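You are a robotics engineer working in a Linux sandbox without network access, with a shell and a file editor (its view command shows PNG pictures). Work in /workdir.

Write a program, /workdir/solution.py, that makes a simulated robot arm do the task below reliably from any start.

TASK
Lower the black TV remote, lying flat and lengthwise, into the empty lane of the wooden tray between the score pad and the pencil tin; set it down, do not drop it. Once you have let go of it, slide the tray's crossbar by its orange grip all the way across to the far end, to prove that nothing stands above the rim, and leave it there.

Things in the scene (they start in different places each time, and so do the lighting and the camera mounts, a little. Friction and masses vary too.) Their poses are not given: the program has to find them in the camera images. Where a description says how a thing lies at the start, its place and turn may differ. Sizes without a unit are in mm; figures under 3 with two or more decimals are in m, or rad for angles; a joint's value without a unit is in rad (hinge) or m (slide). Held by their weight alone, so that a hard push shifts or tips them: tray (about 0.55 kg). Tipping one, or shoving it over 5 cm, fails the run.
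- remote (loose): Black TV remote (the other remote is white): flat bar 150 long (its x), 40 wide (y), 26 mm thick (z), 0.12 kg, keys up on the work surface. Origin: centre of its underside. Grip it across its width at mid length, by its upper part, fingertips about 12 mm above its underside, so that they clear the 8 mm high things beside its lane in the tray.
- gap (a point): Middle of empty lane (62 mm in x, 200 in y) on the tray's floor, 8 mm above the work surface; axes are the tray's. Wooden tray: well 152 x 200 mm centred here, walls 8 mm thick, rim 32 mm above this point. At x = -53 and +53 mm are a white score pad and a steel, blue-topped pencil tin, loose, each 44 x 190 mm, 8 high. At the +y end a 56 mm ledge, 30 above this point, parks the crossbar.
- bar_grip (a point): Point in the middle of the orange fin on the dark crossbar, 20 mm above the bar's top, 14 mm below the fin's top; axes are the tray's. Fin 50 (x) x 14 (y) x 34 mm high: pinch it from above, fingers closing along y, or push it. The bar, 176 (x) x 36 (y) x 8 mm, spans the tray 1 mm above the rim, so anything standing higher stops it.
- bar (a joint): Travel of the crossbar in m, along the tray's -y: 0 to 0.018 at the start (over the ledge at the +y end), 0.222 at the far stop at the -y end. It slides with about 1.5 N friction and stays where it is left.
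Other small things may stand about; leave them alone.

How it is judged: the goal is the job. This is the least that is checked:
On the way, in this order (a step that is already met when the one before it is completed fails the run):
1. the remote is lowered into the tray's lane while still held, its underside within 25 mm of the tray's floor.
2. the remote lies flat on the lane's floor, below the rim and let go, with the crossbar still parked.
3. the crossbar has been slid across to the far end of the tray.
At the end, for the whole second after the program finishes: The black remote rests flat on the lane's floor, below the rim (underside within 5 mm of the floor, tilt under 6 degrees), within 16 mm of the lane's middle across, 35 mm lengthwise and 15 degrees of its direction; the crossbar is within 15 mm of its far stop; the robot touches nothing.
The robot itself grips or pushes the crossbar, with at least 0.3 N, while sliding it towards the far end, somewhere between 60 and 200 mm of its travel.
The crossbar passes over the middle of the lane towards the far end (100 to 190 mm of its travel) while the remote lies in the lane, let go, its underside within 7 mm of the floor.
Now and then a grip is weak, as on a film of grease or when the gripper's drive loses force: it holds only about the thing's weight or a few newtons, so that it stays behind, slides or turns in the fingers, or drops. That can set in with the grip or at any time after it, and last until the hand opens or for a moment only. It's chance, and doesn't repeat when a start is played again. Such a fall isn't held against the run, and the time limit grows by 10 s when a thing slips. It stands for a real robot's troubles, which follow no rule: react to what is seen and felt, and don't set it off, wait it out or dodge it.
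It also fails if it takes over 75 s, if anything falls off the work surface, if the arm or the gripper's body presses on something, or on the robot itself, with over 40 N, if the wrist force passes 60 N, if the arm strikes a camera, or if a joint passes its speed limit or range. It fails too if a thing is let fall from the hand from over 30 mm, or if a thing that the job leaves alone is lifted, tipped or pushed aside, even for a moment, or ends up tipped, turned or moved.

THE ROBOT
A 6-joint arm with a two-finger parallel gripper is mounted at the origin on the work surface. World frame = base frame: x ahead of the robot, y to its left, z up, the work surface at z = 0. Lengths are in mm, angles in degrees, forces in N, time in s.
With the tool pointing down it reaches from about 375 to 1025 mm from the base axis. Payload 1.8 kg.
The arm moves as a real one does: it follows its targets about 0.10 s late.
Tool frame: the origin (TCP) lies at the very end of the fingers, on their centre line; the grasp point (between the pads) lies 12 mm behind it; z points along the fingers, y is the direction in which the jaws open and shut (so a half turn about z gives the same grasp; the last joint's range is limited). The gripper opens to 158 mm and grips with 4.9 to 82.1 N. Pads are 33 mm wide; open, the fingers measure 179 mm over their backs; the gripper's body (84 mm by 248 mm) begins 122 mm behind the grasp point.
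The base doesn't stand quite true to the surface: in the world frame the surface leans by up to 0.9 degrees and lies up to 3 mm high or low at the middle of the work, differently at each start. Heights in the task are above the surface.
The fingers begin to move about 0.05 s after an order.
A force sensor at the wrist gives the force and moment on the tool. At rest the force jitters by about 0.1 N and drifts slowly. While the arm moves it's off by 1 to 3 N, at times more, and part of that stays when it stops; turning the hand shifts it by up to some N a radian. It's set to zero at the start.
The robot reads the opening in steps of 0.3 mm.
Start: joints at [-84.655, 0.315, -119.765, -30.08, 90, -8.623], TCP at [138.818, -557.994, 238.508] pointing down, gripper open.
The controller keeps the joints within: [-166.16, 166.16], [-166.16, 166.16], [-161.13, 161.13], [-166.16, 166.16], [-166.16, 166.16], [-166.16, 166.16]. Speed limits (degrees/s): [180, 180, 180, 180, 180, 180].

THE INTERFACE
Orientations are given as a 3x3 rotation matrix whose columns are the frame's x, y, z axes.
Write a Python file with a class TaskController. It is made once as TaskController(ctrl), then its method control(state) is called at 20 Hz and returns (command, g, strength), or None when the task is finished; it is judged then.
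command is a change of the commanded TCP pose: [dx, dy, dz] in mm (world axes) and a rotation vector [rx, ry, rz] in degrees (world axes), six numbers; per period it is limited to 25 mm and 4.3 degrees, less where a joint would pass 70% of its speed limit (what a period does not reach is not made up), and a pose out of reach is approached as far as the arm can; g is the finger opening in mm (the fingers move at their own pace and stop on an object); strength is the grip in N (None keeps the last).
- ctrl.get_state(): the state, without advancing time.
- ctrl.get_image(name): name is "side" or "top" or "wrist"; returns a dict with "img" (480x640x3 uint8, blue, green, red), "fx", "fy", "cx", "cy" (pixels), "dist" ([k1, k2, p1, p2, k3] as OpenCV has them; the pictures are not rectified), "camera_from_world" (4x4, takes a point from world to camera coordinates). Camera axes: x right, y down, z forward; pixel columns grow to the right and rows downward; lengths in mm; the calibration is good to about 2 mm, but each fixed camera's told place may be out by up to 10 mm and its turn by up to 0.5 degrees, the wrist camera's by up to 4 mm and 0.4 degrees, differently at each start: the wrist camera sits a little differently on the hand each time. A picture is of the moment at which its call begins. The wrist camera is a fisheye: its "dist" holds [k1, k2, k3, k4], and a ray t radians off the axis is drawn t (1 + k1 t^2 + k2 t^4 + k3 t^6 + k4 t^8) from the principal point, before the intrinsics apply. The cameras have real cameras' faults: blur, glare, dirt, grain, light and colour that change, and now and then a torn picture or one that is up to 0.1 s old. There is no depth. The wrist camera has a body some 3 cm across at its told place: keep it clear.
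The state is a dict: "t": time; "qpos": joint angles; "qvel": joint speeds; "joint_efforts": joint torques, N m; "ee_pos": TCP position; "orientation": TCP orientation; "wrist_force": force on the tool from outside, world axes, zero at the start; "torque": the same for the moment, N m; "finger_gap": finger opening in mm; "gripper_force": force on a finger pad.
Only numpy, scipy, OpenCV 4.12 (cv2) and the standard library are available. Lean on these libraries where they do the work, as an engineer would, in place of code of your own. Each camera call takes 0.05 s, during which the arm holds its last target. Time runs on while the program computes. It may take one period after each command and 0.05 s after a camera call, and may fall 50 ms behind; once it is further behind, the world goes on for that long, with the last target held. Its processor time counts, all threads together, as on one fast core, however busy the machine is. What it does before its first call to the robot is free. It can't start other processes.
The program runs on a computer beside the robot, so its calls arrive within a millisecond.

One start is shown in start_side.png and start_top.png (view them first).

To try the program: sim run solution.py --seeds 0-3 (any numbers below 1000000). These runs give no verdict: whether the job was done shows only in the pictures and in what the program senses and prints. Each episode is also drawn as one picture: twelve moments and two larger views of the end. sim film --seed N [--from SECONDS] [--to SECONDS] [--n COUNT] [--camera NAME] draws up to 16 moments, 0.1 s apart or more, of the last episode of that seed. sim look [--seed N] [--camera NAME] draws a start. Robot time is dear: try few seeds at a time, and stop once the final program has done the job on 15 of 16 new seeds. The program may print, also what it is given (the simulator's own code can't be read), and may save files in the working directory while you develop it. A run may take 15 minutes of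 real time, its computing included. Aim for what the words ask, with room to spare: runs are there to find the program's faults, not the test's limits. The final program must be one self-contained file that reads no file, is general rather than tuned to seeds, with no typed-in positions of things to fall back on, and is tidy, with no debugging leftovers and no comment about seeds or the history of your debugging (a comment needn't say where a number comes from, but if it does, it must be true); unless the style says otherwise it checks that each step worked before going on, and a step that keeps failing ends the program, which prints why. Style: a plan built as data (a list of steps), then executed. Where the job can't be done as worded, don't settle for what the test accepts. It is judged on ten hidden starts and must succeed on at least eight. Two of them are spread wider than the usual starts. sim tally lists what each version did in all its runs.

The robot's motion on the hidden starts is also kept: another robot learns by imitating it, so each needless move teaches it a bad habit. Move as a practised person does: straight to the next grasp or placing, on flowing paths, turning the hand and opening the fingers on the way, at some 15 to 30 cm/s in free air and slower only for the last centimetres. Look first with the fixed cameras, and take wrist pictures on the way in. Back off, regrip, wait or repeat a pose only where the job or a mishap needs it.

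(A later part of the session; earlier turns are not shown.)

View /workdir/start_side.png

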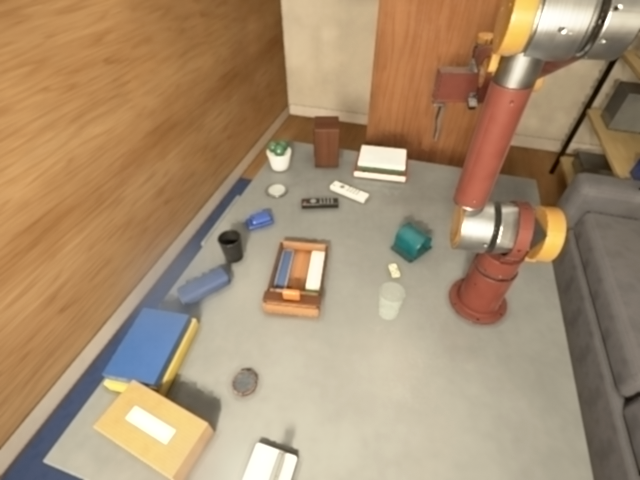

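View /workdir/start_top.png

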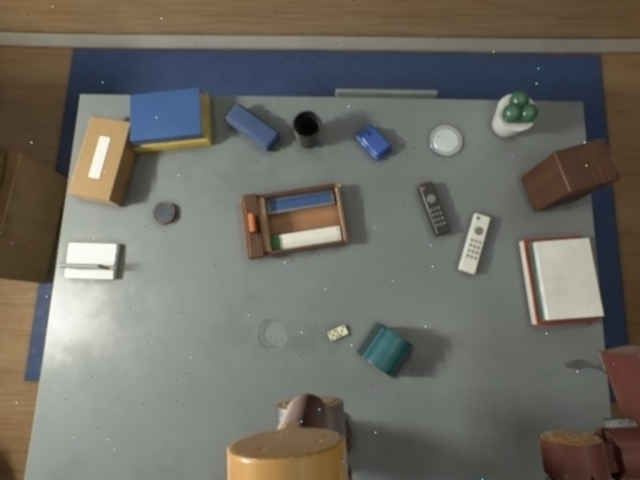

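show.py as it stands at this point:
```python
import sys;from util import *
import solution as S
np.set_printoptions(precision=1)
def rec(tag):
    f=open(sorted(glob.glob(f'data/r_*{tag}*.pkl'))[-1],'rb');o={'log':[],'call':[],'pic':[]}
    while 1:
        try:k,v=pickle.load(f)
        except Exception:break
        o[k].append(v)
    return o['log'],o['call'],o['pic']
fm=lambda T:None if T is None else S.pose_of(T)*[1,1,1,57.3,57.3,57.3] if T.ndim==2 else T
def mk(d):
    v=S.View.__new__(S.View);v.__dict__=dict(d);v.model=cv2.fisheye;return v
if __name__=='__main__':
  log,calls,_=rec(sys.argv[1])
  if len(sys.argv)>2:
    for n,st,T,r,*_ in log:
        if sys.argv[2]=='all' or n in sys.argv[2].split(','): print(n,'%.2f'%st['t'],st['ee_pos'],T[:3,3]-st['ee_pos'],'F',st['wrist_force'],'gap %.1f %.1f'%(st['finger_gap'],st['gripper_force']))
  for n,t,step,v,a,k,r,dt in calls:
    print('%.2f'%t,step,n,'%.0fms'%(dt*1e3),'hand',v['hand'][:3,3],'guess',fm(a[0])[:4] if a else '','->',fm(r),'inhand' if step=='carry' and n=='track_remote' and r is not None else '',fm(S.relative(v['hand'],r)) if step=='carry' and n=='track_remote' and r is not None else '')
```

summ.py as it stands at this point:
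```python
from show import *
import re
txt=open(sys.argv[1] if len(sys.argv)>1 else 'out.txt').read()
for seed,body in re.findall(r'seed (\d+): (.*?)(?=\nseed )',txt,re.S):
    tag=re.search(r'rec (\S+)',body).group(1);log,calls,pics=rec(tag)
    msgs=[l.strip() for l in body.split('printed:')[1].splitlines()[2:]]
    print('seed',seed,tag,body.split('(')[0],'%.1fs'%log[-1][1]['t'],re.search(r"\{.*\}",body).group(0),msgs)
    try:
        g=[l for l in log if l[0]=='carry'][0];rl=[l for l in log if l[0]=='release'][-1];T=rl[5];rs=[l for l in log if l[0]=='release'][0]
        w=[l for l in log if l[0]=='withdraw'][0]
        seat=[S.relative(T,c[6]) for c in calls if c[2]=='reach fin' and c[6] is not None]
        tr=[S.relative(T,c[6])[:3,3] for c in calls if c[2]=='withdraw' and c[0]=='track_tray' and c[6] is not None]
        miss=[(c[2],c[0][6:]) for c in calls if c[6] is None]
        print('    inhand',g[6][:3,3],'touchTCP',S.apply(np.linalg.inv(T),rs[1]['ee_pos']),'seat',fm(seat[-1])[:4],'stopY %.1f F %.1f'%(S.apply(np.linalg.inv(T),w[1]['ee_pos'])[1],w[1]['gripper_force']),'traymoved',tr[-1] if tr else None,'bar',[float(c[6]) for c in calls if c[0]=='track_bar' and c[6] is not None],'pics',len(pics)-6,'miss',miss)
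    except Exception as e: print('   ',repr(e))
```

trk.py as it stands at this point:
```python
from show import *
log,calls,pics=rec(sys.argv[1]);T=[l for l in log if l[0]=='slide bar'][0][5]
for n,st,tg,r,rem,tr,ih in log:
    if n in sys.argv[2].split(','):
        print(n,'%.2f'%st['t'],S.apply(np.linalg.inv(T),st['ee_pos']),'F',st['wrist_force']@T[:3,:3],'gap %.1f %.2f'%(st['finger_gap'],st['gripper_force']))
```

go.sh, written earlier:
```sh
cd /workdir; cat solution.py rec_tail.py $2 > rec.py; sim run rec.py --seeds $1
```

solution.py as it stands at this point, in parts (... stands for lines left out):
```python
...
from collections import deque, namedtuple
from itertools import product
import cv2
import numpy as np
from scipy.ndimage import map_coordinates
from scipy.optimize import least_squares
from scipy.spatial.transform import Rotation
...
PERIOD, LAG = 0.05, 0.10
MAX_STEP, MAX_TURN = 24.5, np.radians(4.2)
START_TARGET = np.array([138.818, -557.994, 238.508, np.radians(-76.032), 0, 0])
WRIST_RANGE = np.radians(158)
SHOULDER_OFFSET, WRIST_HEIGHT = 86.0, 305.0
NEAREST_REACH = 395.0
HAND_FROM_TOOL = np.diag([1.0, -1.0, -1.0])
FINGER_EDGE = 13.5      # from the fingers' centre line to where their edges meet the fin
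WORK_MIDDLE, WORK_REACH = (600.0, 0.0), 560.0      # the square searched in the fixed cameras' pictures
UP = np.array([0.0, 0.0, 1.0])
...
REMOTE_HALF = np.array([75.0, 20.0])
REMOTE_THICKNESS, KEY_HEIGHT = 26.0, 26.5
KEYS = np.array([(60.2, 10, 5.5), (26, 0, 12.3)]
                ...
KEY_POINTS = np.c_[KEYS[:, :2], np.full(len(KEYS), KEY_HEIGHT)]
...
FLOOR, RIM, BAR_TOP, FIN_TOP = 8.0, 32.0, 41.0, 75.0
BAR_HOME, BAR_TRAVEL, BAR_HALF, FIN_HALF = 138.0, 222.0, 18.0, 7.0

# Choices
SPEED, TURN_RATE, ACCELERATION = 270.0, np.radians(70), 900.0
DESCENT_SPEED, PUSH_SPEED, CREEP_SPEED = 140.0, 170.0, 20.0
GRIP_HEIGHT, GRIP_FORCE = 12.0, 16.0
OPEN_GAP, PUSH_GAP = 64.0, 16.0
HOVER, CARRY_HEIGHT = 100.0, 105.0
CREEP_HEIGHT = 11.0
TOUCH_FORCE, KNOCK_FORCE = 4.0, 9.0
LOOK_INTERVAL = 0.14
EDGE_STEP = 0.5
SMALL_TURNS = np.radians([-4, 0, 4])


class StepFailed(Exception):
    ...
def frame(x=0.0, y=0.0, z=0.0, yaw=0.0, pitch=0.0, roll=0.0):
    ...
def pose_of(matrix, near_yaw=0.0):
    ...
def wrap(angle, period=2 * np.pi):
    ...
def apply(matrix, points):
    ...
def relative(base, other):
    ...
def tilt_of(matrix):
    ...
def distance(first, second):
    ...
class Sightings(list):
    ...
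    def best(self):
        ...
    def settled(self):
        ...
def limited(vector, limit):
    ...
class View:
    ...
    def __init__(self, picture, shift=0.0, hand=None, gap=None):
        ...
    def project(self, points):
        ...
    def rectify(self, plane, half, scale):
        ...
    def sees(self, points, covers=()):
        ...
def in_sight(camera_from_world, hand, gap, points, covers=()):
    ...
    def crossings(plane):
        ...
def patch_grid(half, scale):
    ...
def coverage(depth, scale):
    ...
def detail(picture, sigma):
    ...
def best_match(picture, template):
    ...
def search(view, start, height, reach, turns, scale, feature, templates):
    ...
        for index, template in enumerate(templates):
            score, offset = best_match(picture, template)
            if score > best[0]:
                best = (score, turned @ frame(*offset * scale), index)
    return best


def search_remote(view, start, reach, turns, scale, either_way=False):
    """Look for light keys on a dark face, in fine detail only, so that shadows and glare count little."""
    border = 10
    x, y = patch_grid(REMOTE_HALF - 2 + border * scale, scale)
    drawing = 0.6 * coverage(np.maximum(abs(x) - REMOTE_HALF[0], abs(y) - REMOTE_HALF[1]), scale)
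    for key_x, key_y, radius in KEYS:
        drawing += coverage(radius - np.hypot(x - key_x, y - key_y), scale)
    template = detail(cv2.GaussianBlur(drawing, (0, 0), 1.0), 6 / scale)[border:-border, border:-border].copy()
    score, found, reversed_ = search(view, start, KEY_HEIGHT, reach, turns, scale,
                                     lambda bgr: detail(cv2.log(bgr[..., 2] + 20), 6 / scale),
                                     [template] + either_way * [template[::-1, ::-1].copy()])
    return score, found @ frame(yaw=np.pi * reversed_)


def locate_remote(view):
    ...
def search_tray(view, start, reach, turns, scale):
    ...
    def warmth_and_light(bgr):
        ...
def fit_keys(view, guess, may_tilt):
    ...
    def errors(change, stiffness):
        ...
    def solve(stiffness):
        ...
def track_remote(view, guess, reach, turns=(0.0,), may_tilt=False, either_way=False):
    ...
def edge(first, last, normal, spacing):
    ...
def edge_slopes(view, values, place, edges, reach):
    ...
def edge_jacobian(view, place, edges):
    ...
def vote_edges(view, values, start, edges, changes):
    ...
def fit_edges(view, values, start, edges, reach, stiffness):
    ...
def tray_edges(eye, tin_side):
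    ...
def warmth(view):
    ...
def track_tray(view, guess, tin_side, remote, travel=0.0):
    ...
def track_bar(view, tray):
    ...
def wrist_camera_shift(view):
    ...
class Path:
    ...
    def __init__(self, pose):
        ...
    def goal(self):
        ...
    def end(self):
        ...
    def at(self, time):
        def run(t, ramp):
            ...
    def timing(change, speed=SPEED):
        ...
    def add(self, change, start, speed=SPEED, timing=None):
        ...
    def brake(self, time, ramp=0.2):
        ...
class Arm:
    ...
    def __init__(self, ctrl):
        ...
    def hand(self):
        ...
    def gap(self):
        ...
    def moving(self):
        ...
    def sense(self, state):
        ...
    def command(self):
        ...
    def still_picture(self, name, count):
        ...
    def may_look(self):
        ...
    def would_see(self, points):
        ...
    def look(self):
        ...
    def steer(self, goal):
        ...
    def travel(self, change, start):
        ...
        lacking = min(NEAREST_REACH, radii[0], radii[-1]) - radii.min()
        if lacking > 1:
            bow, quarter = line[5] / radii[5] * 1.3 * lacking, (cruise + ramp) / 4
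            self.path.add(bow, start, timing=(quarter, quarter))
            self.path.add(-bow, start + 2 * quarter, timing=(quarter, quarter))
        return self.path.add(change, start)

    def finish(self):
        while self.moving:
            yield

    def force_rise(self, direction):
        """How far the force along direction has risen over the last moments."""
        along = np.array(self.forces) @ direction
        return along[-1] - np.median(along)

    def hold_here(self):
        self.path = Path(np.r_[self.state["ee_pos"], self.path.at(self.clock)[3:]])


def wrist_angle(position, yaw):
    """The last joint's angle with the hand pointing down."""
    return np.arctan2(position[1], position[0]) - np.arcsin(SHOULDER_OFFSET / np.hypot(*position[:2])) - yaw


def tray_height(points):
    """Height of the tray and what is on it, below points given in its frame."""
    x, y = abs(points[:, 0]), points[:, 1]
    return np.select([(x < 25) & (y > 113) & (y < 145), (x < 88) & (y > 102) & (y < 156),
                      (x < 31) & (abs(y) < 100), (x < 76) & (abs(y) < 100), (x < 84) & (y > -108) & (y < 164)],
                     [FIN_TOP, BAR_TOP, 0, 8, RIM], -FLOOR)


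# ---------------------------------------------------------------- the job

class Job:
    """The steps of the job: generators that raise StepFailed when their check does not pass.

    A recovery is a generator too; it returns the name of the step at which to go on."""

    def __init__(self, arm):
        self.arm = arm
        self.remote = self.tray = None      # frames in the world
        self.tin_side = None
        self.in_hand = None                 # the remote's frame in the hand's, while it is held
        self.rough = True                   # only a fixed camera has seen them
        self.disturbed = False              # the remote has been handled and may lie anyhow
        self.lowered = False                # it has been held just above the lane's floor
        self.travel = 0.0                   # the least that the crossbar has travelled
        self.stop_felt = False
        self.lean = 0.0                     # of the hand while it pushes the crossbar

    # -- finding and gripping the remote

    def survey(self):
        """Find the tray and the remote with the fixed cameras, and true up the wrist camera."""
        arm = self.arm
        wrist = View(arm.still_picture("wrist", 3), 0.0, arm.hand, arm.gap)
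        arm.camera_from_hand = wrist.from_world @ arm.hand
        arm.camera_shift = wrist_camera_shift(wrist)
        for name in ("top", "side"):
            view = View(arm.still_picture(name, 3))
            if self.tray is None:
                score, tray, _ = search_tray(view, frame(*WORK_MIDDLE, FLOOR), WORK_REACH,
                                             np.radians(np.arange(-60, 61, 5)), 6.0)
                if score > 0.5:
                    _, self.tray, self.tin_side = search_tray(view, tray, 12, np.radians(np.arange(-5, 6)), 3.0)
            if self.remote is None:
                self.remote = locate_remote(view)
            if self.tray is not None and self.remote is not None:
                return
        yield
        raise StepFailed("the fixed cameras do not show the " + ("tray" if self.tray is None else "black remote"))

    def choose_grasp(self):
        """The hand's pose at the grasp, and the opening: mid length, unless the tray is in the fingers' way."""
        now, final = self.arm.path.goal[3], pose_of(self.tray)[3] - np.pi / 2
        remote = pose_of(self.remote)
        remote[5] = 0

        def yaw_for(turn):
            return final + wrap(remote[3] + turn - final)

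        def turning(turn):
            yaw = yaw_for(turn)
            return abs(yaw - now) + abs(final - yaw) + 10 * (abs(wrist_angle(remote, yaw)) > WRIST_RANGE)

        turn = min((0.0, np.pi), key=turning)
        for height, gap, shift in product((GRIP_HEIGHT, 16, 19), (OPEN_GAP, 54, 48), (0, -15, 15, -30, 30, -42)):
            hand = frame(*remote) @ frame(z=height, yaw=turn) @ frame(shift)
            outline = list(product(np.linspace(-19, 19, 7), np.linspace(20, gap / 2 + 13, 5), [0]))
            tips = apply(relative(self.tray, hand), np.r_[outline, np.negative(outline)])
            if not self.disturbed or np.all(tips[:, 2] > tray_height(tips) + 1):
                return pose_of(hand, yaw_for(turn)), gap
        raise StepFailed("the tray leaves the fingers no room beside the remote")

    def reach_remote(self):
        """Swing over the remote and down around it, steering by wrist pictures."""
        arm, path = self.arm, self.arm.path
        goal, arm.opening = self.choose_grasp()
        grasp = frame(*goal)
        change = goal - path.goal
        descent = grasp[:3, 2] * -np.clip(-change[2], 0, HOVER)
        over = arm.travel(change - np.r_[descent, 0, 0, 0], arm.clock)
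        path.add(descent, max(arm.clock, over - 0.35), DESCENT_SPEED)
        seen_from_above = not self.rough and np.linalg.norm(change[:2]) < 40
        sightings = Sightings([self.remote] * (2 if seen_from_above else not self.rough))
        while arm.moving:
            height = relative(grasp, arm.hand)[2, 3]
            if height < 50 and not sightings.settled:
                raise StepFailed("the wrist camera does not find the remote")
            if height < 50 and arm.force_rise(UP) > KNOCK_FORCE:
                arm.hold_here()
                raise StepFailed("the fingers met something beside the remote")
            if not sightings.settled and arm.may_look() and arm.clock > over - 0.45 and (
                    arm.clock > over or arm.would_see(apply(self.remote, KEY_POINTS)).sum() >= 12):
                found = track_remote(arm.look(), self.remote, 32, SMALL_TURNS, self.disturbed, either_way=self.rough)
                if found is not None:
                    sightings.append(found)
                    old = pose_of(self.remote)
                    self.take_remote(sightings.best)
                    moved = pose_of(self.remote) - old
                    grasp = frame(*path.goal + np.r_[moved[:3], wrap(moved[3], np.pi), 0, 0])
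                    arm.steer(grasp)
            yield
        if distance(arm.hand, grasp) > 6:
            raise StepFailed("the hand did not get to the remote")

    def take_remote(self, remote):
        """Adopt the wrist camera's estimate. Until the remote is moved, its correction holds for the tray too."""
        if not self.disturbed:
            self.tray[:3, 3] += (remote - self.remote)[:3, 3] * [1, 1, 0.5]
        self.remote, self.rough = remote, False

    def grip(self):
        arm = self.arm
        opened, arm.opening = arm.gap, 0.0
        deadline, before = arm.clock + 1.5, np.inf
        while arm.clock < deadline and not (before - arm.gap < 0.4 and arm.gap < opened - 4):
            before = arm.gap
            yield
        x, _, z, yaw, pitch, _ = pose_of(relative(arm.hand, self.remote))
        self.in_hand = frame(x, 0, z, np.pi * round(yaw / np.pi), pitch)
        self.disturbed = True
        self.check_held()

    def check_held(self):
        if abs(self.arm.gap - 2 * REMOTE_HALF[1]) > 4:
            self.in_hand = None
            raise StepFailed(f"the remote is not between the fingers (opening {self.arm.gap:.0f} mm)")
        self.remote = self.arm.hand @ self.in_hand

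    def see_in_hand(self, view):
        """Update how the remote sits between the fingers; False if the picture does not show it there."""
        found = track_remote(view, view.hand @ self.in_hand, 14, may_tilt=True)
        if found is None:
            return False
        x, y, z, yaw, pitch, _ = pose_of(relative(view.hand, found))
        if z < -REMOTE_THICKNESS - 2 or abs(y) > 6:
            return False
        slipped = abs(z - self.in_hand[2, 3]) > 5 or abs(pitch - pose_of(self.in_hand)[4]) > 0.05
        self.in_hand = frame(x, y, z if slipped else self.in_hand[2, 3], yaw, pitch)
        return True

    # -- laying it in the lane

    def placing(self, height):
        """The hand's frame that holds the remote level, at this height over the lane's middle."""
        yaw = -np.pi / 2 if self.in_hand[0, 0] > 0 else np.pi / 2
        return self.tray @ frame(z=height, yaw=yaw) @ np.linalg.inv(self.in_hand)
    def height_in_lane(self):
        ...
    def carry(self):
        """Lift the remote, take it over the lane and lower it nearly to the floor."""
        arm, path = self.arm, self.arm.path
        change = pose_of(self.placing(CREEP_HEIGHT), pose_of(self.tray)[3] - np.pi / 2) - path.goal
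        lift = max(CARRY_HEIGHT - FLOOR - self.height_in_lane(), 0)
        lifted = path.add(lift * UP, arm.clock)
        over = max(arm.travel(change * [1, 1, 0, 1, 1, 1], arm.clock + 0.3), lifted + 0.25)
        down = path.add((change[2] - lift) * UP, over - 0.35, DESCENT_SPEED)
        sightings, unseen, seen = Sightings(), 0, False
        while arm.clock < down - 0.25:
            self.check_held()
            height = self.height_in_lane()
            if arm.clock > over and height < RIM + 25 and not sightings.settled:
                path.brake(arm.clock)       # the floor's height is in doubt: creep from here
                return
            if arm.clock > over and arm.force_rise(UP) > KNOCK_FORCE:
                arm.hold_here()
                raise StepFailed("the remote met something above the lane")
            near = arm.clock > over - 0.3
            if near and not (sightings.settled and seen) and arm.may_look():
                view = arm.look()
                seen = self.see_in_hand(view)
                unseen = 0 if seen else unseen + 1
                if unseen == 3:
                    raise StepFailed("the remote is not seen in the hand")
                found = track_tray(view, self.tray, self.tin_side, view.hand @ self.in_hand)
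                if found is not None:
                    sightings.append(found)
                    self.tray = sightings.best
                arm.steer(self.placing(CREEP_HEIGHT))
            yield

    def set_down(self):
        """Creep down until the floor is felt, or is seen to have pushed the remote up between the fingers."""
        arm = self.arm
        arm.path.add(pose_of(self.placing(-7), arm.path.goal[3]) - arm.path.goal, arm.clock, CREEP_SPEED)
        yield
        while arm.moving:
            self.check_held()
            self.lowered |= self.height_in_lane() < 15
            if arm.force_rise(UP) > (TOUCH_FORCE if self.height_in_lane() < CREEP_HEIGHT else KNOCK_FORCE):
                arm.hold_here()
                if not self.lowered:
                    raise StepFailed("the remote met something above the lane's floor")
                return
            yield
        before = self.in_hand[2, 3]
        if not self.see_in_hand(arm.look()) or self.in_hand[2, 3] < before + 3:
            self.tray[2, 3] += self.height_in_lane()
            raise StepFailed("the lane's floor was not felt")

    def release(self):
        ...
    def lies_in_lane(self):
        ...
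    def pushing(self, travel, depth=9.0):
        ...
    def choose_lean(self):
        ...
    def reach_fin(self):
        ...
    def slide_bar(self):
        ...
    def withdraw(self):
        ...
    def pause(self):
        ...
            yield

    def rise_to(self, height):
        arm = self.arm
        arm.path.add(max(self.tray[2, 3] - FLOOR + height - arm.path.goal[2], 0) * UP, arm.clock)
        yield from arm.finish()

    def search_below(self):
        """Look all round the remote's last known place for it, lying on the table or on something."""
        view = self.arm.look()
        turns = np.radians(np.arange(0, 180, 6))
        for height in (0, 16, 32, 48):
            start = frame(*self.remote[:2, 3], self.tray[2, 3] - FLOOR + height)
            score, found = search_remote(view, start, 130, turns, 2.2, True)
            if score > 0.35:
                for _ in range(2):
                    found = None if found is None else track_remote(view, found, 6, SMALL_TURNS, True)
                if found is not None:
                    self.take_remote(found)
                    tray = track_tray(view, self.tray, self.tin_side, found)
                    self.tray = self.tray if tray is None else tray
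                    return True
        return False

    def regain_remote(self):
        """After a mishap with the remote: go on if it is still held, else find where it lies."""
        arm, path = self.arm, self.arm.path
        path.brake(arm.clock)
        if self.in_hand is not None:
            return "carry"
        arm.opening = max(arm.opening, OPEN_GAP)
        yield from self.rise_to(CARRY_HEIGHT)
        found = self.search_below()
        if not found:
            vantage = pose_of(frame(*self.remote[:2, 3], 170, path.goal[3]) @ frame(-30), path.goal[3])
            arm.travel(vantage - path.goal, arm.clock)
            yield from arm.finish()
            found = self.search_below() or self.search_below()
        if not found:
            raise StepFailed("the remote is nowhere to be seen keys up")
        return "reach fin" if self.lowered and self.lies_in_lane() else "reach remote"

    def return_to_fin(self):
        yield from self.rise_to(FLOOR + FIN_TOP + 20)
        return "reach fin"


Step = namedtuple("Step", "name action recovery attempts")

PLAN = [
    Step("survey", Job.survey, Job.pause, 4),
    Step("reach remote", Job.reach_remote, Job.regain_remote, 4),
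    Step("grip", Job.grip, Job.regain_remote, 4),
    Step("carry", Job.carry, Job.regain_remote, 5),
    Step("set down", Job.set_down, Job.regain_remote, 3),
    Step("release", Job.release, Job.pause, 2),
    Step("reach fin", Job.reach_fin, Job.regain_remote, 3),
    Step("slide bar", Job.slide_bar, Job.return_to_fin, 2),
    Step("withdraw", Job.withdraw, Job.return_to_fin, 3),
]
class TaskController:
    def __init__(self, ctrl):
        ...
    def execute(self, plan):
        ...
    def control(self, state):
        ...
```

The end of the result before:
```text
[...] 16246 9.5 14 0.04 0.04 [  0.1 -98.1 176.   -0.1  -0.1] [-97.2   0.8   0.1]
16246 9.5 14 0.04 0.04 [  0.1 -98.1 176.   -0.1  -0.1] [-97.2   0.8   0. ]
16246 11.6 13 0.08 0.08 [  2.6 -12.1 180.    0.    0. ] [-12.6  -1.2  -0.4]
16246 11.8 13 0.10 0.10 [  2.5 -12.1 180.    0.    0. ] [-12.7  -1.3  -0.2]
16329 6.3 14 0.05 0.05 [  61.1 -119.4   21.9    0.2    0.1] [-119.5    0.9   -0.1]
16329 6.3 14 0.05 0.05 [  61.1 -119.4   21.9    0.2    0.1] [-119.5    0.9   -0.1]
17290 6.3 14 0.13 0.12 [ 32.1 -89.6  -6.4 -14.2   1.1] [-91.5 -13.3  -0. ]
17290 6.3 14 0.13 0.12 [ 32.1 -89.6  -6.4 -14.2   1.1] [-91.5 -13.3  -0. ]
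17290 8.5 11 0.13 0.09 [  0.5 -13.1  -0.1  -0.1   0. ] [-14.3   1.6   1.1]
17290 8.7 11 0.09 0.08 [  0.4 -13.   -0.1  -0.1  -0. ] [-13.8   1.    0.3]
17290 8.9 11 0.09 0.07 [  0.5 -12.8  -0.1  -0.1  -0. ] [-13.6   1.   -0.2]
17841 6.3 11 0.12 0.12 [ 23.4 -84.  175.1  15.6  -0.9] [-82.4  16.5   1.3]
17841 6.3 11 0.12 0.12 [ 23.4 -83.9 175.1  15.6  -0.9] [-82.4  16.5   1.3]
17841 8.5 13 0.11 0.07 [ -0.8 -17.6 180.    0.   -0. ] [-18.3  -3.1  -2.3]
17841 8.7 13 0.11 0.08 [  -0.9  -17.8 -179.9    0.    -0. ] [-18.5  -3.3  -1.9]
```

```bash
cd /workdir; python3 - <<'E'
s=open('solution.py').read()
def between(a,b,new):
    global s
    i=s.index(a);j=s.index(b,i) if b else len(s);s=s[:i]+new+s[j:]
def rep(a,b):
    global s
    assert a in s,a;s=s.replace(a,b)
rep('''def search_remote(view, start, reach, turns, scale, either_way=False):
    """Look for light keys on a dark face, in fine detail only, so that shadows and glare count little."""''','''def search_remote(view, start, reach, turns, scale, either_way=False, white=False):
    """Look for light keys on a dark face (the white remote has them the other way round): (score, frame).

    Only fine detail is matched, so that shadows and glare count little."""''')
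rep("6 / scale)[border:-border, border:-border].copy()","6 / scale)[border:-border, border:-border]\n    template = template * (-1 if white else 1)")
rep('''    def finish(self):
        while self.moving:
            yield
''','''    def finish(self):
        """Let a move in free air end. If the controller has cut it short, start afresh from where the hand is."""
        while self.moving:
            yield
        error = relative(self.target, self.hand)
        if np.linalg.norm(error[:3, 3]) > 10 or Rotation.from_matrix(error[:3, :3]).magnitude() > 0.05:
            self.target = self.hand
            self.path = Path(pose_of(self.target, self.path.goal[3]))
''')
rep('''self.path.at(self.clock)[3:]])
''','''self.path.at(self.clock)[3:]])

    def stop(self):
        """Brake smoothly, but at once when going down."""
        if self.target[2, 3] < self.state["ee_pos"][2] - 8:
            self.hold_here()
        else:
            self.path.brake(self.clock)
''')
rep("        self.tin_side = None\n","        self.tin_side = None\n        self.obstacles = []                 # (frame, half size) of boxes that a regrip has to avoid\n")
between("    def choose_grasp","    def take_remote",'''    def choose_grasp(self):
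        """The hand's pose at the grasp, and the opening: mid length, unless something is in the fingers' way."""
        now, final = self.arm.path.goal[3], pose_of(self.tray)[3] - np.pi / 2
        remote = pose_of(self.remote) * [1, 1, 1, 1, 1, 0]

        def yaw_for(turn):
            return final + wrap(remote[3] + turn - final)

        def turning(turn):
            yaw = yaw_for(turn)
            return abs(yaw - now) + abs(final - yaw) + 10 * (abs(wrist_angle(remote, yaw)) > WRIST_RANGE)

        turn = min((0.0, np.pi), key=turning)
        for height, gap, shift in product((GRIP_HEIGHT, 16, 19), (OPEN_GAP, 54, 48), (0, -15, 15, -30, 30, -45, -55)):
            hand = frame(*remote) @ frame(z=height, yaw=turn) @ frame(shift)
            if not self.disturbed or self.fingers_fit(hand, gap):
                return pose_of(hand, yaw_for(turn)), gap
        raise StepFailed("there is no room for the fingers beside the remote")

    def fingers_fit(self, hand, gap):
        tip = np.array(list(product(np.linspace(-19, 19, 7), np.linspace(20, gap / 2 + 13, 5), [0])))
        tips = apply(hand, np.r_[tip, -tip])
        in_tray = apply(np.linalg.inv(self.tray), tips)
        blocked = in_tray[:, 2] < tray_height(in_tray) + 1
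        for box, half in self.obstacles:
            blocked |= (abs(apply(np.linalg.inv(box), tips)) < half).all(axis=1)
        return not blocked.any()

    def reach_remote(self):
        """Swing over the remote and down around it, steering by wrist pictures."""
        arm, path = self.arm, self.arm.path
        goal, arm.opening = self.choose_grasp()
        change = goal - path.goal
        descent = frame(*goal)[:3, 2] * -np.clip(-change[2], 60, HOVER)
        over = arm.travel(change - np.r_[descent, 0, 0, 0], arm.clock)
        path.add(descent, max(arm.clock, over - 0.35), DESCENT_SPEED)
        sightings = Sightings([] if self.rough else [self.remote])
        while arm.moving:
            if arm.clock > over and distance(arm.hand, frame(*goal)) < 50:
                if not sightings.settled:
                    raise StepFailed("the wrist camera does not find the remote")
                if arm.force_rise(UP) > KNOCK_FORCE:
                    self.obstacles.append((arm.hand, (12, 60, 30)))
                    raise StepFailed("the fingers met something beside the remote")
            if not sightings.settled and arm.may_look() and arm.clock > over - 0.45 and (
                    arm.clock > over or arm.would_see(apply(self.remote, KEY_POINTS)).sum() >= 12):
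                found = track_remote(arm.look(), self.remote, 32, SMALL_TURNS, self.disturbed, either_way=self.rough)
                if found is not None:
                    sightings.append(found)
                    self.take_remote(sightings.best)
                    goal, arm.opening = self.choose_grasp()
                    arm.steer(frame(*goal))
            yield
        if distance(arm.hand, frame(*goal)) > 6:
            raise StepFailed("the hand did not get to the remote")

''')
between("        found = track_remote(view, view.hand @ self.in_hand, 14","    # -- laying",'''        for pitch in (0, 0.3, -0.3):
            found = track_remote(view, view.hand @ frame(pitch=pitch) @ self.in_hand, 14, may_tilt=True)
            if found is not None:
                break
        else:
            return False
        x, y, z, yaw, pitch, _ = pose_of(relative(view.hand, found))
        if z < -REMOTE_THICKNESS - 5 or abs(y) > 6:
            return False
        if z < self.in_hand[2, 3] + 4:      # within the camera's error, take it to hang the lower
            z = min(z, self.in_hand[2, 3])
        self.in_hand = frame(x, y, z, yaw, pitch)
        return True

''')
between("        sightings, unseen, seen = ","    def set_down",'''        sightings, seen = Sightings(), False
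        while arm.clock < down - 0.25:
            self.check_held()
            sure = sightings.settled and seen
            if arm.clock > over and arm.force_rise(UP) > KNOCK_FORCE:
                raise StepFailed("the remote met something above the lane")
            if arm.clock > over and not sure and self.height_in_lane() < RIM + 25:
                path.brake(arm.clock)       # the height over the floor is in doubt: creep from here
                return
            if arm.clock > over - 0.3 and not sure and arm.may_look():
                view = arm.look()
                seen |= self.see_in_hand(view)
                found = track_tray(view, self.tray, self.tin_side, view.hand @ self.in_hand)
                if found is not None:
                    sightings.append(found)
                    self.tray = sightings.best
                arm.steer(self.placing(CREEP_HEIGHT))
            yield

''')
between("    def search_below","    def return_to_fin",'''    def search_below(self):
        """Look all round the remote's last known place for it, lying on the table or on something."""
        view = self.arm.look()
        table, turns = self.tray[2, 3] - FLOOR, np.radians(np.arange(0, 180, 6))
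        for height in (0, 16, 32, 48):
            score, found = search_remote(view, frame(*self.remote[:2, 3], table + height), 130, turns, 2.2, True)
            for _ in range(2):
                if score > 0.35 and found is not None:
                    found = track_remote(view, found, 6, SMALL_TURNS, may_tilt=True)
            if score > 0.35 and found is not None:
                break
        else:
            return False
        moved = distance(found, self.remote) > 40
        self.take_remote(found)
        if moved:
            tray = track_tray(view, self.tray, self.tin_side, found)
            self.tray = self.tray if tray is None else tray
            score, white = search_remote(view, frame(*found[:2, 3], table), 140, turns, 2.2, True, white=True)
            if score > 0.5:
                self.obstacles.append((white, (*REMOTE_HALF + 3, REMOTE_THICKNESS + 3)))
        return True

    def regain_remote(self):
        """After a mishap with the remote: go on if it is still held, else find where it lies."""
        arm = self.arm
        arm.stop()
        if self.in_hand is not None:
            return "carry"
        self.rise_to(LOOK_HEIGHT)
        yield from self.pause()             # what is slipping out has left the fingers by then
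        arm.opening = OPEN_GAP
        yield from arm.finish()
        found = self.search_below()
        for vantage in VANTAGES:            # glare or a finger may hide the keys from any one place
            if not found:
                yaw = arm.path.goal[3]
                place = apply(frame(*self.remote[:2, 3], 0, yaw), vantage)
                place[:2] *= max(1, NEAREST_REACH / np.hypot(*place[:2]))
                arm.travel(np.r_[place, yaw, 0, 0] - arm.path.goal, arm.clock)
                yield from arm.finish()
                found = self.search_below()
        if not found:
            raise StepFailed("the remote is nowhere to be seen keys up")
        return "reach fin" if self.lowered and self.lies_in_lane() else "reach remote"

''')
rep("        arm.path.add(max(self.tray[2, 3] - FLOOR + height - arm.path.goal[2], 0) * UP, arm.clock)\n        yield from arm.finish()\n","        arm.path.add(max(self.tray[2, 3] - FLOOR + height - arm.path.goal[2], 0) * UP, arm.clock)\n")
rep("        yield from self.rise_to(FLOOR + FIN_TOP + 20)\n","        self.arm.stop()\n        self.rise_to(FLOOR + FIN_TOP + 20)\n        yield from self.arm.finish()\n")
rep("HOVER, CARRY_HEIGHT = 100.0, 105.0\nCREEP_HEIGHT = 11.0\n","HOVER, CARRY_HEIGHT, LOOK_HEIGHT, CREEP_HEIGHT = 100.0, 105.0, 80.0, 10.0\nVANTAGES = ((-30, 0, 170), (-130, 50, 130), (-40, -110, 130))     # from a lost remote, in the hand's axes\n")
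rep("""                arm.hold_here()
                raise StepFailed("the crossbar is blocked")""","""                arm.hold_here()
                raise StepFailed("the crossbar is blocked")""")
rep("""                    self.obstacles.append((arm.hand, (12, 60, 30)))
""","""                    arm.hold_here()
                    self.obstacles.append((arm.hand, (12, 60, 30)))
""")
rep("""                raise StepFailed("the remote met something above the lane")""","""                arm.hold_here()
                raise StepFailed("the remote met something above the lane")""")
open('solution.py','w').write(s)
E
python3 - <<'E'
from show import *
T=np.radians(np.arange(0,180,6))
for t in('16329','13862','13865','13863'):
    log,calls,pics=rec(t);v=mk(calls[-1][3]);
    sc,f=S.search_remote(v,S.frame(*v.hand[:2,3],3)@S.frame(0,-70,0),140,T,2.2,True,white=True);print(t,round(sc,2),fm(f))
E
bash go.sh 16,19,21,24,25,26,27,28 inj1.py > out.txt; python3 summ.py; grep picture out.txt | head -1
```

```text
16329 0.63 [ 549.  -183.8    3.    18.     0.     0. ]
13862 0.68 [ 656.8 -245.3    3.   -12.     0.     0. ]
13865 0.75 [ 510.1 -238.7    3.   -18.     0.     0. ]
13863 0.43 [525.    3.8   3.   72.    0.    0. ]
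seed 16 223466_25930 ran  14.7s {'wrist_N': 8.66, 'joint_speed': 0.34} ['drop at 167', '5.2 s, carry: the remote is not between the fingers (opening 44 mm)', 'Done.']
    inhand [ -0.4   0.  -13.4] touchTCP [ 0.7 -0.8 15.1] seat [-0.2 -0.  -1.6 90.4] stopY -47.9 F 3.1 traymoved [-0.1 -0.4  0.6] bar [220.5] pics 9 miss []
seed 19 223466_25929 ran  19.8s {'wrist_N': 9.41, 'joint_speed': 0.46} ['drop at 127', '4.4 s, carry: the remote is not between the fingers (opening 33 mm)', '8.3 s, carry: the remote is not between the fingers (opening 44 mm)', 'Done.']
    inhand [ -0.8   0.  -12. ] touchTCP [ 4.1  0.3 16.9] seat [  2.8  -0.4  -0.4 -90. ] stopY -49.5 F 3.0 traymoved [ 0.5 -2.2  0.4] bar [220.5] pics 13 miss [('carry', 'remote'), ('carry', 'remote'), ('carry', 'remote'), ('carry', 'remote'), ('carry', 'remote'), ('carry', 'remote'), ('carry', 'remote'), ('carry', 'remote'), ('carry', 'remote')]
seed 21 223466_25928 ran  9.4s {'wrist_N': 28.97, 'joint_speed': 0.37} ['drop at 228', '5.9 s, carry: the remote is not between the fingers (opening 44 mm)', '7.7 s, reach remote: the fingers met something beside the remote', '8.4 s, reach remote: there is no room for the fingers beside the remote', '8.9 s, reach remote: there is no room for the fingers beside the remote', '9.4 s, reach remote: there is no room for the fingers beside the remote', "Giving up: 'reach remote' failed 4 times"]
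    IndexError('list index out of range')
seed 24 223466_25934 ran  23.2s {'wrist_N': 8.8, 'joint_speed': 0.27} ['drop at 95', '4.3 s, carry: the remote is not between the fingers (opening 29 mm)', '7.9 s, carry: the remote is not between the fingers (opening 44 mm)', '11.9 s, reach remote: the wrist camera does not find the remote', 'Done.']
    inhand [ -0.4   0.  -13. ] touchTCP [ 1.5 -2.4 16.2] seat [ 1.7 -0.8  1.3 90. ] stopY -46.6 F 3.2 traymoved [-0.   0.6  2.5] bar [221.0] pics 20 miss [('carry', 'remote'), ('carry', 'remote'), ('carry', 'remote'), ('carry', 'remote'), ('carry', 'remote'), ('carry', 'remote'), ('carry', 'remote'), ('carry', 'remote'), ('carry', 'remote'), ('reach remote', 'remote'), ('reach remote', 'remote'), ('reach remote', 'remote'), ('reach remote', 'remote'), ('reach remote', 'remote'), ('reach remote', 'remote'), ('reach remote', 'remote'), ('reach remote', 'remote'), ('reach remote', 'remote'), ('carry', 'remote'), ('carry', 'remote'), ('carry', 'remote'), ('carry', 'remote'), ('carry', 'remote'), ('carry', 'remote')]
seed 25 223476_27537 ran  15.5s {'wrist_N': 5.53, 'joint_speed': 0.3} ['drop at 243', '5.4 s, carry: the remote is not between the fingers (opening 44 mm)', 'Done.']
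    inhand [ -0.2   0.  -12.2] touchTCP [ 0.2 -1.  13. ] seat [  0.8  -0.8  -2.1 -90.1] stopY -58.5 F 2.7 traymoved [  2.7 -13.3   0.3] bar [219.5] pics 9 miss [('carry', 'tray'), ('reach remote', 'remote')]
seed 26 223484_28783 ran  14.9s {'wrist_N': 9.68, 'joint_speed': 0.29} ['drop at 19', '6.4 s, carry: the remote is not between the fingers (opening 44 mm)', 'Done.']
    inhand [ -0.8   0.  -13.3] touchTCP [ 2.3  0.6 19.4] seat [  1.    0.2  -2.1 -90.1] stopY -49.3 F 2.8 traymoved [ 0.3 -0.2  0.4] bar [221.0] pics 11 miss [('reach remote', 'remote')]
seed 27 223495_30925 ran  15.2s {'wrist_N': 13.35, 'joint_speed': 0.31} ['drop at 93', '6.4 s, carry: the remote is not between the fingers (opening 44 mm)', 'Done.']
    inhand [  1.9   0.  -13.1] touchTCP [ 2.2  0.9 15.5] seat [ 2.5  1.1 -0.2 90.2] stopY -50.6 F 2.3 traymoved [ 1.6 -2.3  0.4] bar [221.0] pics 9 miss []
seed 28 223498_31349 ran  15.2s {'wrist_N': 6.41, 'joint_speed': 0.32} ['drop at 144', '6.3 s, carry: the remote is not between the fingers (opening 44 mm)', 'Done.']
    inhand [ -0.2   0.  -12. ] touchTCP [ 0.5 -1.4 14.9] seat [ 0.1 -1.8 -1.1 90.2] stopY -49.9 F 2.8 traymoved [ 0.4 -2.3  0.3] bar [220.5] pics 8 miss []
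seed 16 drawn, picture: /workdir/pics/film_64_16.png
```

```bash
cd /workdir; python3 trk.py 27537 "slide bar" | awk 'NR%2==0'; python3 show.py 28783 | cut -c1-220 | tail -12;  python3 show.py 25928 | cut -c1-200 | tail -12; python3 - <<'E'
from show import *
T=np.radians(np.arange(0,180,6))
log,calls,pics=rec('25928')
c=[c for c in calls if c[0]=='track_tray'][0];v=mk(c[3]);print(S.search_remote(v,S.frame(*c[4][2][:2,3],3),140,T,2.2,True,white=True))
o=[v.image,pics[-1][3]['img']]
log,calls,pics=rec('25934');print([(round(p[1],1),p[2]) for p in pics[6:]])
o+=[pics[i][3]['img'] for i in(10,13,15,19)]
cv2.imwrite('m.png',grid([cv2.resize(i[60:330,170:490],None,fx=2,fy=2) for i in o],3))
E
```

View /workdir/m.png

```text
slide bar 12.06 [  1.4 176.2  78.4] F [ 0.1  0.3 -2.2] gap 16.1 0.00
slide bar 12.16 [  0.8 176.6  73.2] F [ 0.1  0.8 -1.9] gap 16.1 0.00
slide bar 12.26 [ -0.3 175.3  72.6] F [-1.2  3.4 -0.1] gap 16.1 0.00
slide bar 12.36 [ -0.  161.1  69.4] F [ 0.1  0.3 -1.5] gap 16.1 0.00
slide bar 12.46 [  0.2 145.6  68.5] F [-0.7  2.6 -0. ] gap 16.1 1.26
slide bar 12.56 [  0.9 128.7  67.8] F [-1.9  2.5  4.4] gap 16.1 1.90
slide bar 12.66 [  1.7 111.2  66.4] F [-1.8  1.9  4.5] gap 16.1 2.08
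slide bar 12.76 [ 2.1 93.8 64.2] F [0.2 1.7 4.5] gap 16.1 2.15
slide bar 12.86 [ 1.9 76.4 61.4] F [0.5 2.4 5.1] gap 16.1 2.08
slide bar 12.96 [ 1.2 59.6 58.6] F [-0.   2.3  3.9] gap 16.1 2.05
slide bar 13.06 [ 0.7 42.9 56.6] F [-0.3  2.8  5.1] gap 16.1 2.16
slide bar 13.16 [ 0.6 26.1 55.5] F [1.2 2.8 4.5] gap 16.1 2.07
slide bar 13.26 [-0.8  9.1 53.5] F [2.3 2.9 3.1] gap 16.1 1.75
slide bar 13.36 [-3.2 -7.4 50.8] F [1.  2.7 3.1] gap 16.1 1.77
slide bar 13.46 [ -3.2 -24.1  49.9] F [-1.4  2.1  5.2] gap 16.1 2.01
slide bar 13.56 [ -2.7 -37.9  49.1] F [-2.6  0.6  3.9] gap 16.1 1.70
slide bar 13.66 [ -2.4 -44.6  48.9] F [-2.4  1.5  2.3] gap 16.1 1.40
slide bar 13.76 [ -2.1 -47.   48.9] F [-2.3  2.2  0.5] gap 16.1 1.05
slide bar 13.86 [ -1.4 -48.4  49.2] F [-0.8  3.2 -2.2] gap 16.1 0.83
slide bar 13.96 [ -0.6 -50.6  49.6] F [-0.6  2.7 -2.2] gap 16.1 0.78
slide bar 14.06 [ -0.1 -52.6  49.9] F [-0.6  2.8 -2.3] gap 16.1 0.80
slide bar 14.16 [  0.4 -54.7  50.1] F [-0.6  2.6 -2. ] gap 16.1 0.79
slide bar 14.26 [  0.9 -56.3  50. ] F [-0.5  3.8  0.2] gap 16.1 1.55
slide bar 14.36 [  1.5 -57.7  49.9] F [-0.8  4.4  2.2] gap 16.1 2.27
6.20 carry track_tray 16ms hand [481.5 121.3 111.2] guess [484.9 136.8   6.3  11.2] -> [484.8 135.7   6.4  11.2   0.    0. ]  
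6.85 carry track_remote 12ms hand [487.4 135.9  95.7] guess [473.3 133.   -1.6 -78. ] -> [474.4 131.    7.2 -78.8  -0.    0. ] inhand [  2.1 -13.7 -88.4  -0.3   0.1   0. ]
6.85 carry track_remote 8ms hand [487.4 135.9  95.7] guess [474.4 131.    7.2 -78.8] -> [474.4 131.    7.3 -78.8  -0.    0. ] inhand [  2.1 -13.7 -88.4  -0.3   0.1   0. ]
6.85 carry track_tray 12ms hand [487.4 135.9  95.7] guess [484.8 136.2   6.4  11.2] -> [484.4 135.5   6.6  11.1   0.    0. ]  
7.12 reach remote track_remote 11ms hand [487.5 135.7  96. ] guess [474.4 131.    7.3 -78.8] -> [474.3 131.1   7.  -78.8   0.    0. ]  
8.97 carry track_remote 8ms hand [482.4 131.7 110. ] guess [482.4 131.3  96.5 -79.2] -> [482.7 130.5  96.7 -79.4   0.   -0.1] inhand [  1.2   0.1 -13.2  -0.2   0.    0. ]
8.97 carry track_tray 12ms hand [482.4 131.7 110. ] guess [484.4 135.5   6.6  11.1] -> [482.9 135.2   6.5  10.8   0.    0. ]  
9.18 carry track_remote 8ms hand [482.9 134.1 110.1] guess [483.1 133.   96.7 -79.3] -> [483.1 133.   97.  -79.2   0.   -0.1] inhand [  1.2   0.1 -13.2  -0.2   0.    0. ]
9.18 carry track_tray 13ms hand [482.9 134.1 110.1] guess [482.9 135.2   6.5  10.8] -> [482.8 135.2   6.5  10.9   0.    0. ]  
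11.38 reach fin track_remote 12ms hand [454.4 290.9 105.8] guess [485.4 135.1  12.4 -79.2] -> [483.8 135.6   4.4 -79.3  -0.    0.2]  
14.88 withdraw track_tray 12ms hand [489.  102.1 105.9] guess [482.9 135.2   6.5  10.8] -> [483.2 135.    6.9  10.8   0.    0. ]  
14.88 withdraw track_bar 4ms hand [489.  102.1 105.9] guess [483.2 135.    6.9  10.8] -> 221.0  
3.08 reach remote track_remote 12ms hand [ 595.3 -360.5  115.6] guess [ 617.6 -353.6    0.   -43. ] -> [ 608.2 -359.8    6.4  -42.8    0.    -0. ]  
3.28 reach remote track_remote 8ms hand [ 613.8 -356.   102.7] guess [ 608.2 -359.8    6.4  -42.8] -> [ 608.  -359.6    5.8  -42.8    0.    -0. ]  
6.33 carry track_remote 12ms hand [634.  -77.7 122.5] guess [ 638.3 -138.6    3.1  -66. ] -> [ 638.3 -138.5    3.3  -68.3    0.    -0. ] inhand [  60.6    2.  -119.3   19.5    0.2    0. ]
6.33 carry track_remote 8ms hand [634.  -77.7 122.5] guess [ 638.3 -138.5    3.3  -68.3] -> [ 638.3 -138.5    3.3  -68.3    0.    -0. ] inhand [  60.6    2.  -119.3   19.5    0.2    0. ]
6.33 carry track_tray 4ms hand [634.  -77.7 122.5] guess [645.6  50.3  11.1 -17. ] -> None  
6.76 reach remote track_remote 9ms hand [633.  -75.1 121.2] guess [ 638.3 -138.5    3.3  -68.3] -> [ 638.4 -138.5    3.4  -68.2    0.    -0. ]  
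8.41 reach remote track_remote 10ms hand [628.1 -92.6  83. ] guess [ 638.7 -138.7    3.1  -66. ] -> [ 638.6 -138.7    2.9  -68.3    0.    -0. ]  
8.41 reach remote track_remote 6ms hand [628.1 -92.6  83. ] guess [ 638.6 -138.7    2.9  -68.3] -> [ 638.6 -138.7    2.9  -68.3    0.    -0. ]  
8.91 reach remote track_remote 12ms hand [628.9 -93.   84. ] guess [ 638.7 -138.6    3.1  -66. ] -> [ 638.6 -138.7    3.4  -68.3    0.    -0. ]  
8.91 reach remote track_remote 8ms hand [628.9 -93.   84. ] guess [ 638.6 -138.7    3.4  -68.3] -> [ 638.6 -138.7    3.3  -68.3    0.    -0. ]  
9.36 reach remote track_remote 8ms hand [629.  -93.1  84.3] guess [ 638.7 -138.6    3.1  -66. ] -> [ 638.6 -138.7    3.6  -68.2    0.    -0. ]  
9.36 reach remote track_remote 8ms hand [629.  -93.1  84.3] guess [ 638.6 -138.7    3.6  -68.2] -> [ 638.6 -138.7    3.6  -68.2    0.    -0. ]  
(0.7300027012825012, array([[   1. ,   -0.3,    0. ,  538.4],
       [   0.3,    1. ,    0. , -174.8],
       [   0. ,    0. ,    1. ,    3. ],
       [   0. ,    0. ,    0. ,    1. ]]))
[(2.6, 'reach remote'), (2.8, 'reach remote'), (4.8, 'carry'), (5.0, 'reach remote'), (8.4, 'carry'), (9.4, 'carry'), (10.6, 'carry'), (11.2, 'reach remote'), (11.4, 'reach remote'), (11.6, 'reach remote'), (11.8, 'reach remote'), (12.3, 'reach remote'), (13.4, 'reach remote'), (14.7, 'reach remote'), (15.3, 'reach remote'), (17.4, 'carry'), (17.6, 'carry'), (17.8, 'carry'), (20.0, 'reach fin'), (23.2, 'withdraw')]
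```

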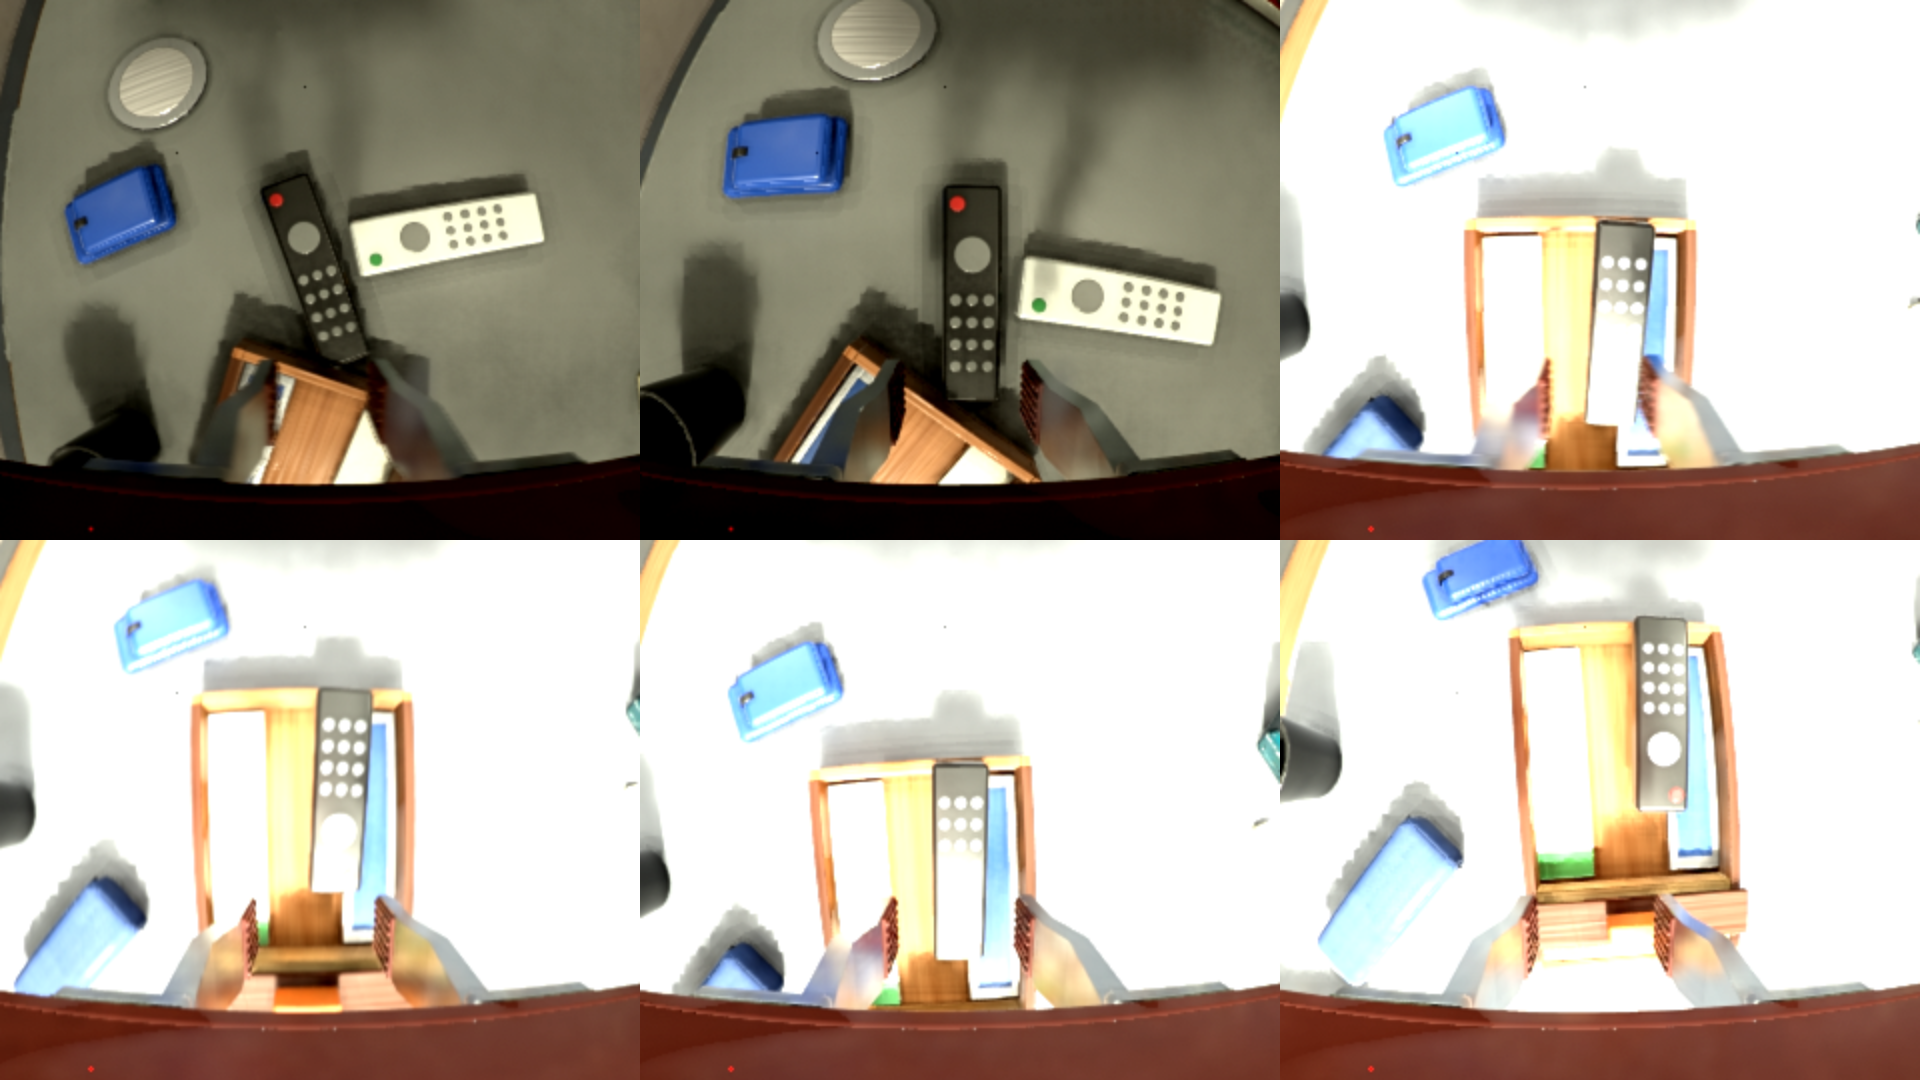

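```bash
cd /workdir; python3 trk.py 28783 "set down,release"; python3 trk.py 25929 "set down,release" | tail -8;  python3 show.py 25928 "reach remote" | awk '$3>7.3&&$3<7.9' | cut -c1-130
```

```text
set down 9.62 [ 1.6  0.9 51.9] F [-0.1 -0.2 -1.2] gap 39.7 16.00
set down 9.68 [ 1.7  0.8 44.8] F [-0.4  0.7 -1.6] gap 39.7 16.00
set down 9.72 [ 1.6  0.7 37.9] F [-0.8  0.3 -1.3] gap 39.7 16.00
set down 9.78 [ 1.2  0.8 31.5] F [-0.2  0.7 -2. ] gap 39.7 16.00
set down 9.82 [ 0.7  0.8 26.3] F [-0.6  0.2 -2.4] gap 39.7 16.00
set down 9.88 [ 0.4  0.8 22.8] F [-0.4 -0.1 -2.8] gap 39.7 16.00
set down 9.93 [ 0.6  0.9 21. ] F [-0.1  0.3 -2.4] gap 39.7 16.00
set down 9.97 [ 1.2  0.8 20.3] F [-0.5  0.6  0. ] gap 39.7 16.00
set down 10.03 [ 1.9  0.6 20. ] F [-0.7  0.6  2.4] gap 39.7 16.00
release 10.07 [ 2.3  0.6 19.4] F [-1.   0.7  3.1] gap 39.7 16.00
release 10.12 [ 2.6  0.7 19. ] F [-4.1  0.9 12.9] gap 39.7 16.04
set down 14.84 [ 0.7 -1.7 21.2] F [-0.8 -0.2 -3.1] gap 40.3 15.84
set down 14.89 [ 1.5 -1.  20.2] F [-0.6  0.5 -1.9] gap 40.3 15.84
set down 14.94 [ 2.6 -0.6 19.8] F [-0.   0.3 -1.4] gap 40.3 15.84
set down 14.99 [ 3.2 -0.4 19.2] F [ 0.3  0.2 -1.5] gap 40.3 15.84
set down 15.04 [ 3.4 -0.1 18.4] F [-0.2 -0.1 -0.5] gap 40.3 15.85
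set down 15.09 [ 3.9  0.1 17.7] F [-0.2 -0.8  1.4] gap 40.3 15.87
release 15.14 [ 4.1  0.3 16.9] F [-3.5 -0.9  7.4] gap 40.0 15.96
release 15.19 [ 5.   0.6 16.8] F [-3.6 -0.5 11.3] gap 40.0 15.97
reach remote 7.31 [623.7 -91.9  88.7] [ -2.   -4.9 -23.2] F [ 0.4  0.3 -2.6] gap 48.1 0.0
reach remote 7.36 [623.7 -92.   81.7] [ -2.1  -4.8 -23.2] F [ 0.1 -0.2 -1.1] gap 48.1 0.0
reach remote 7.41 [624.  -92.1  74.9] [ -2.3  -4.6 -23.3] F [ 0.7  0.3 -0.8] gap 48.1 0.0
reach remote 7.46 [624.2 -92.2  67.9] [ -2.5  -4.6 -23.4] F [ 0.3  0.7 -1. ] gap 48.1 0.0
reach remote 7.51 [624.2 -92.1  60.9] [ -2.5  -4.6 -23.3] F [ 0.1  0.4 -1. ] gap 48.1 0.0
reach remote 7.56 [624.3 -92.2  53.8] [ -2.6  -4.5 -23.3] F [ 0.7  0.8 -0.6] gap 48.1 0.0
reach remote 7.61 [624.3 -92.3  46.8] [ -2.7  -4.5 -22.8] F [-0.9  0.1 -0.6] gap 48.1 0.0
reach remote 7.66 [624.5 -92.2  39.8] [ -2.8  -4.5 -20.7] F [ 0.9  1.1 -0.6] gap 48.1 0.0
reach remote 7.71 [628.8 -92.6  37.5] [0.  0.  0.2] F [-6.   1.7 17. ] gap 48.1 9.0
reach remote 7.76 [634.1 -93.2  36.6] [-5.2  0.5  2.5] F [-3.4  1.1 35.5] gap 47.8 18.7
reach remote 7.81 [633.6 -93.1  36.8] [-4.8  0.5  5.6] F [ 2.6  1.1 10.3] gap 48.1 6.0
reach remote 7.86 [631.7 -92.9  37.9] [-2.9  0.3 10.1] F [ 2.7 -0.6  2.2] gap 48.1 1.4
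```

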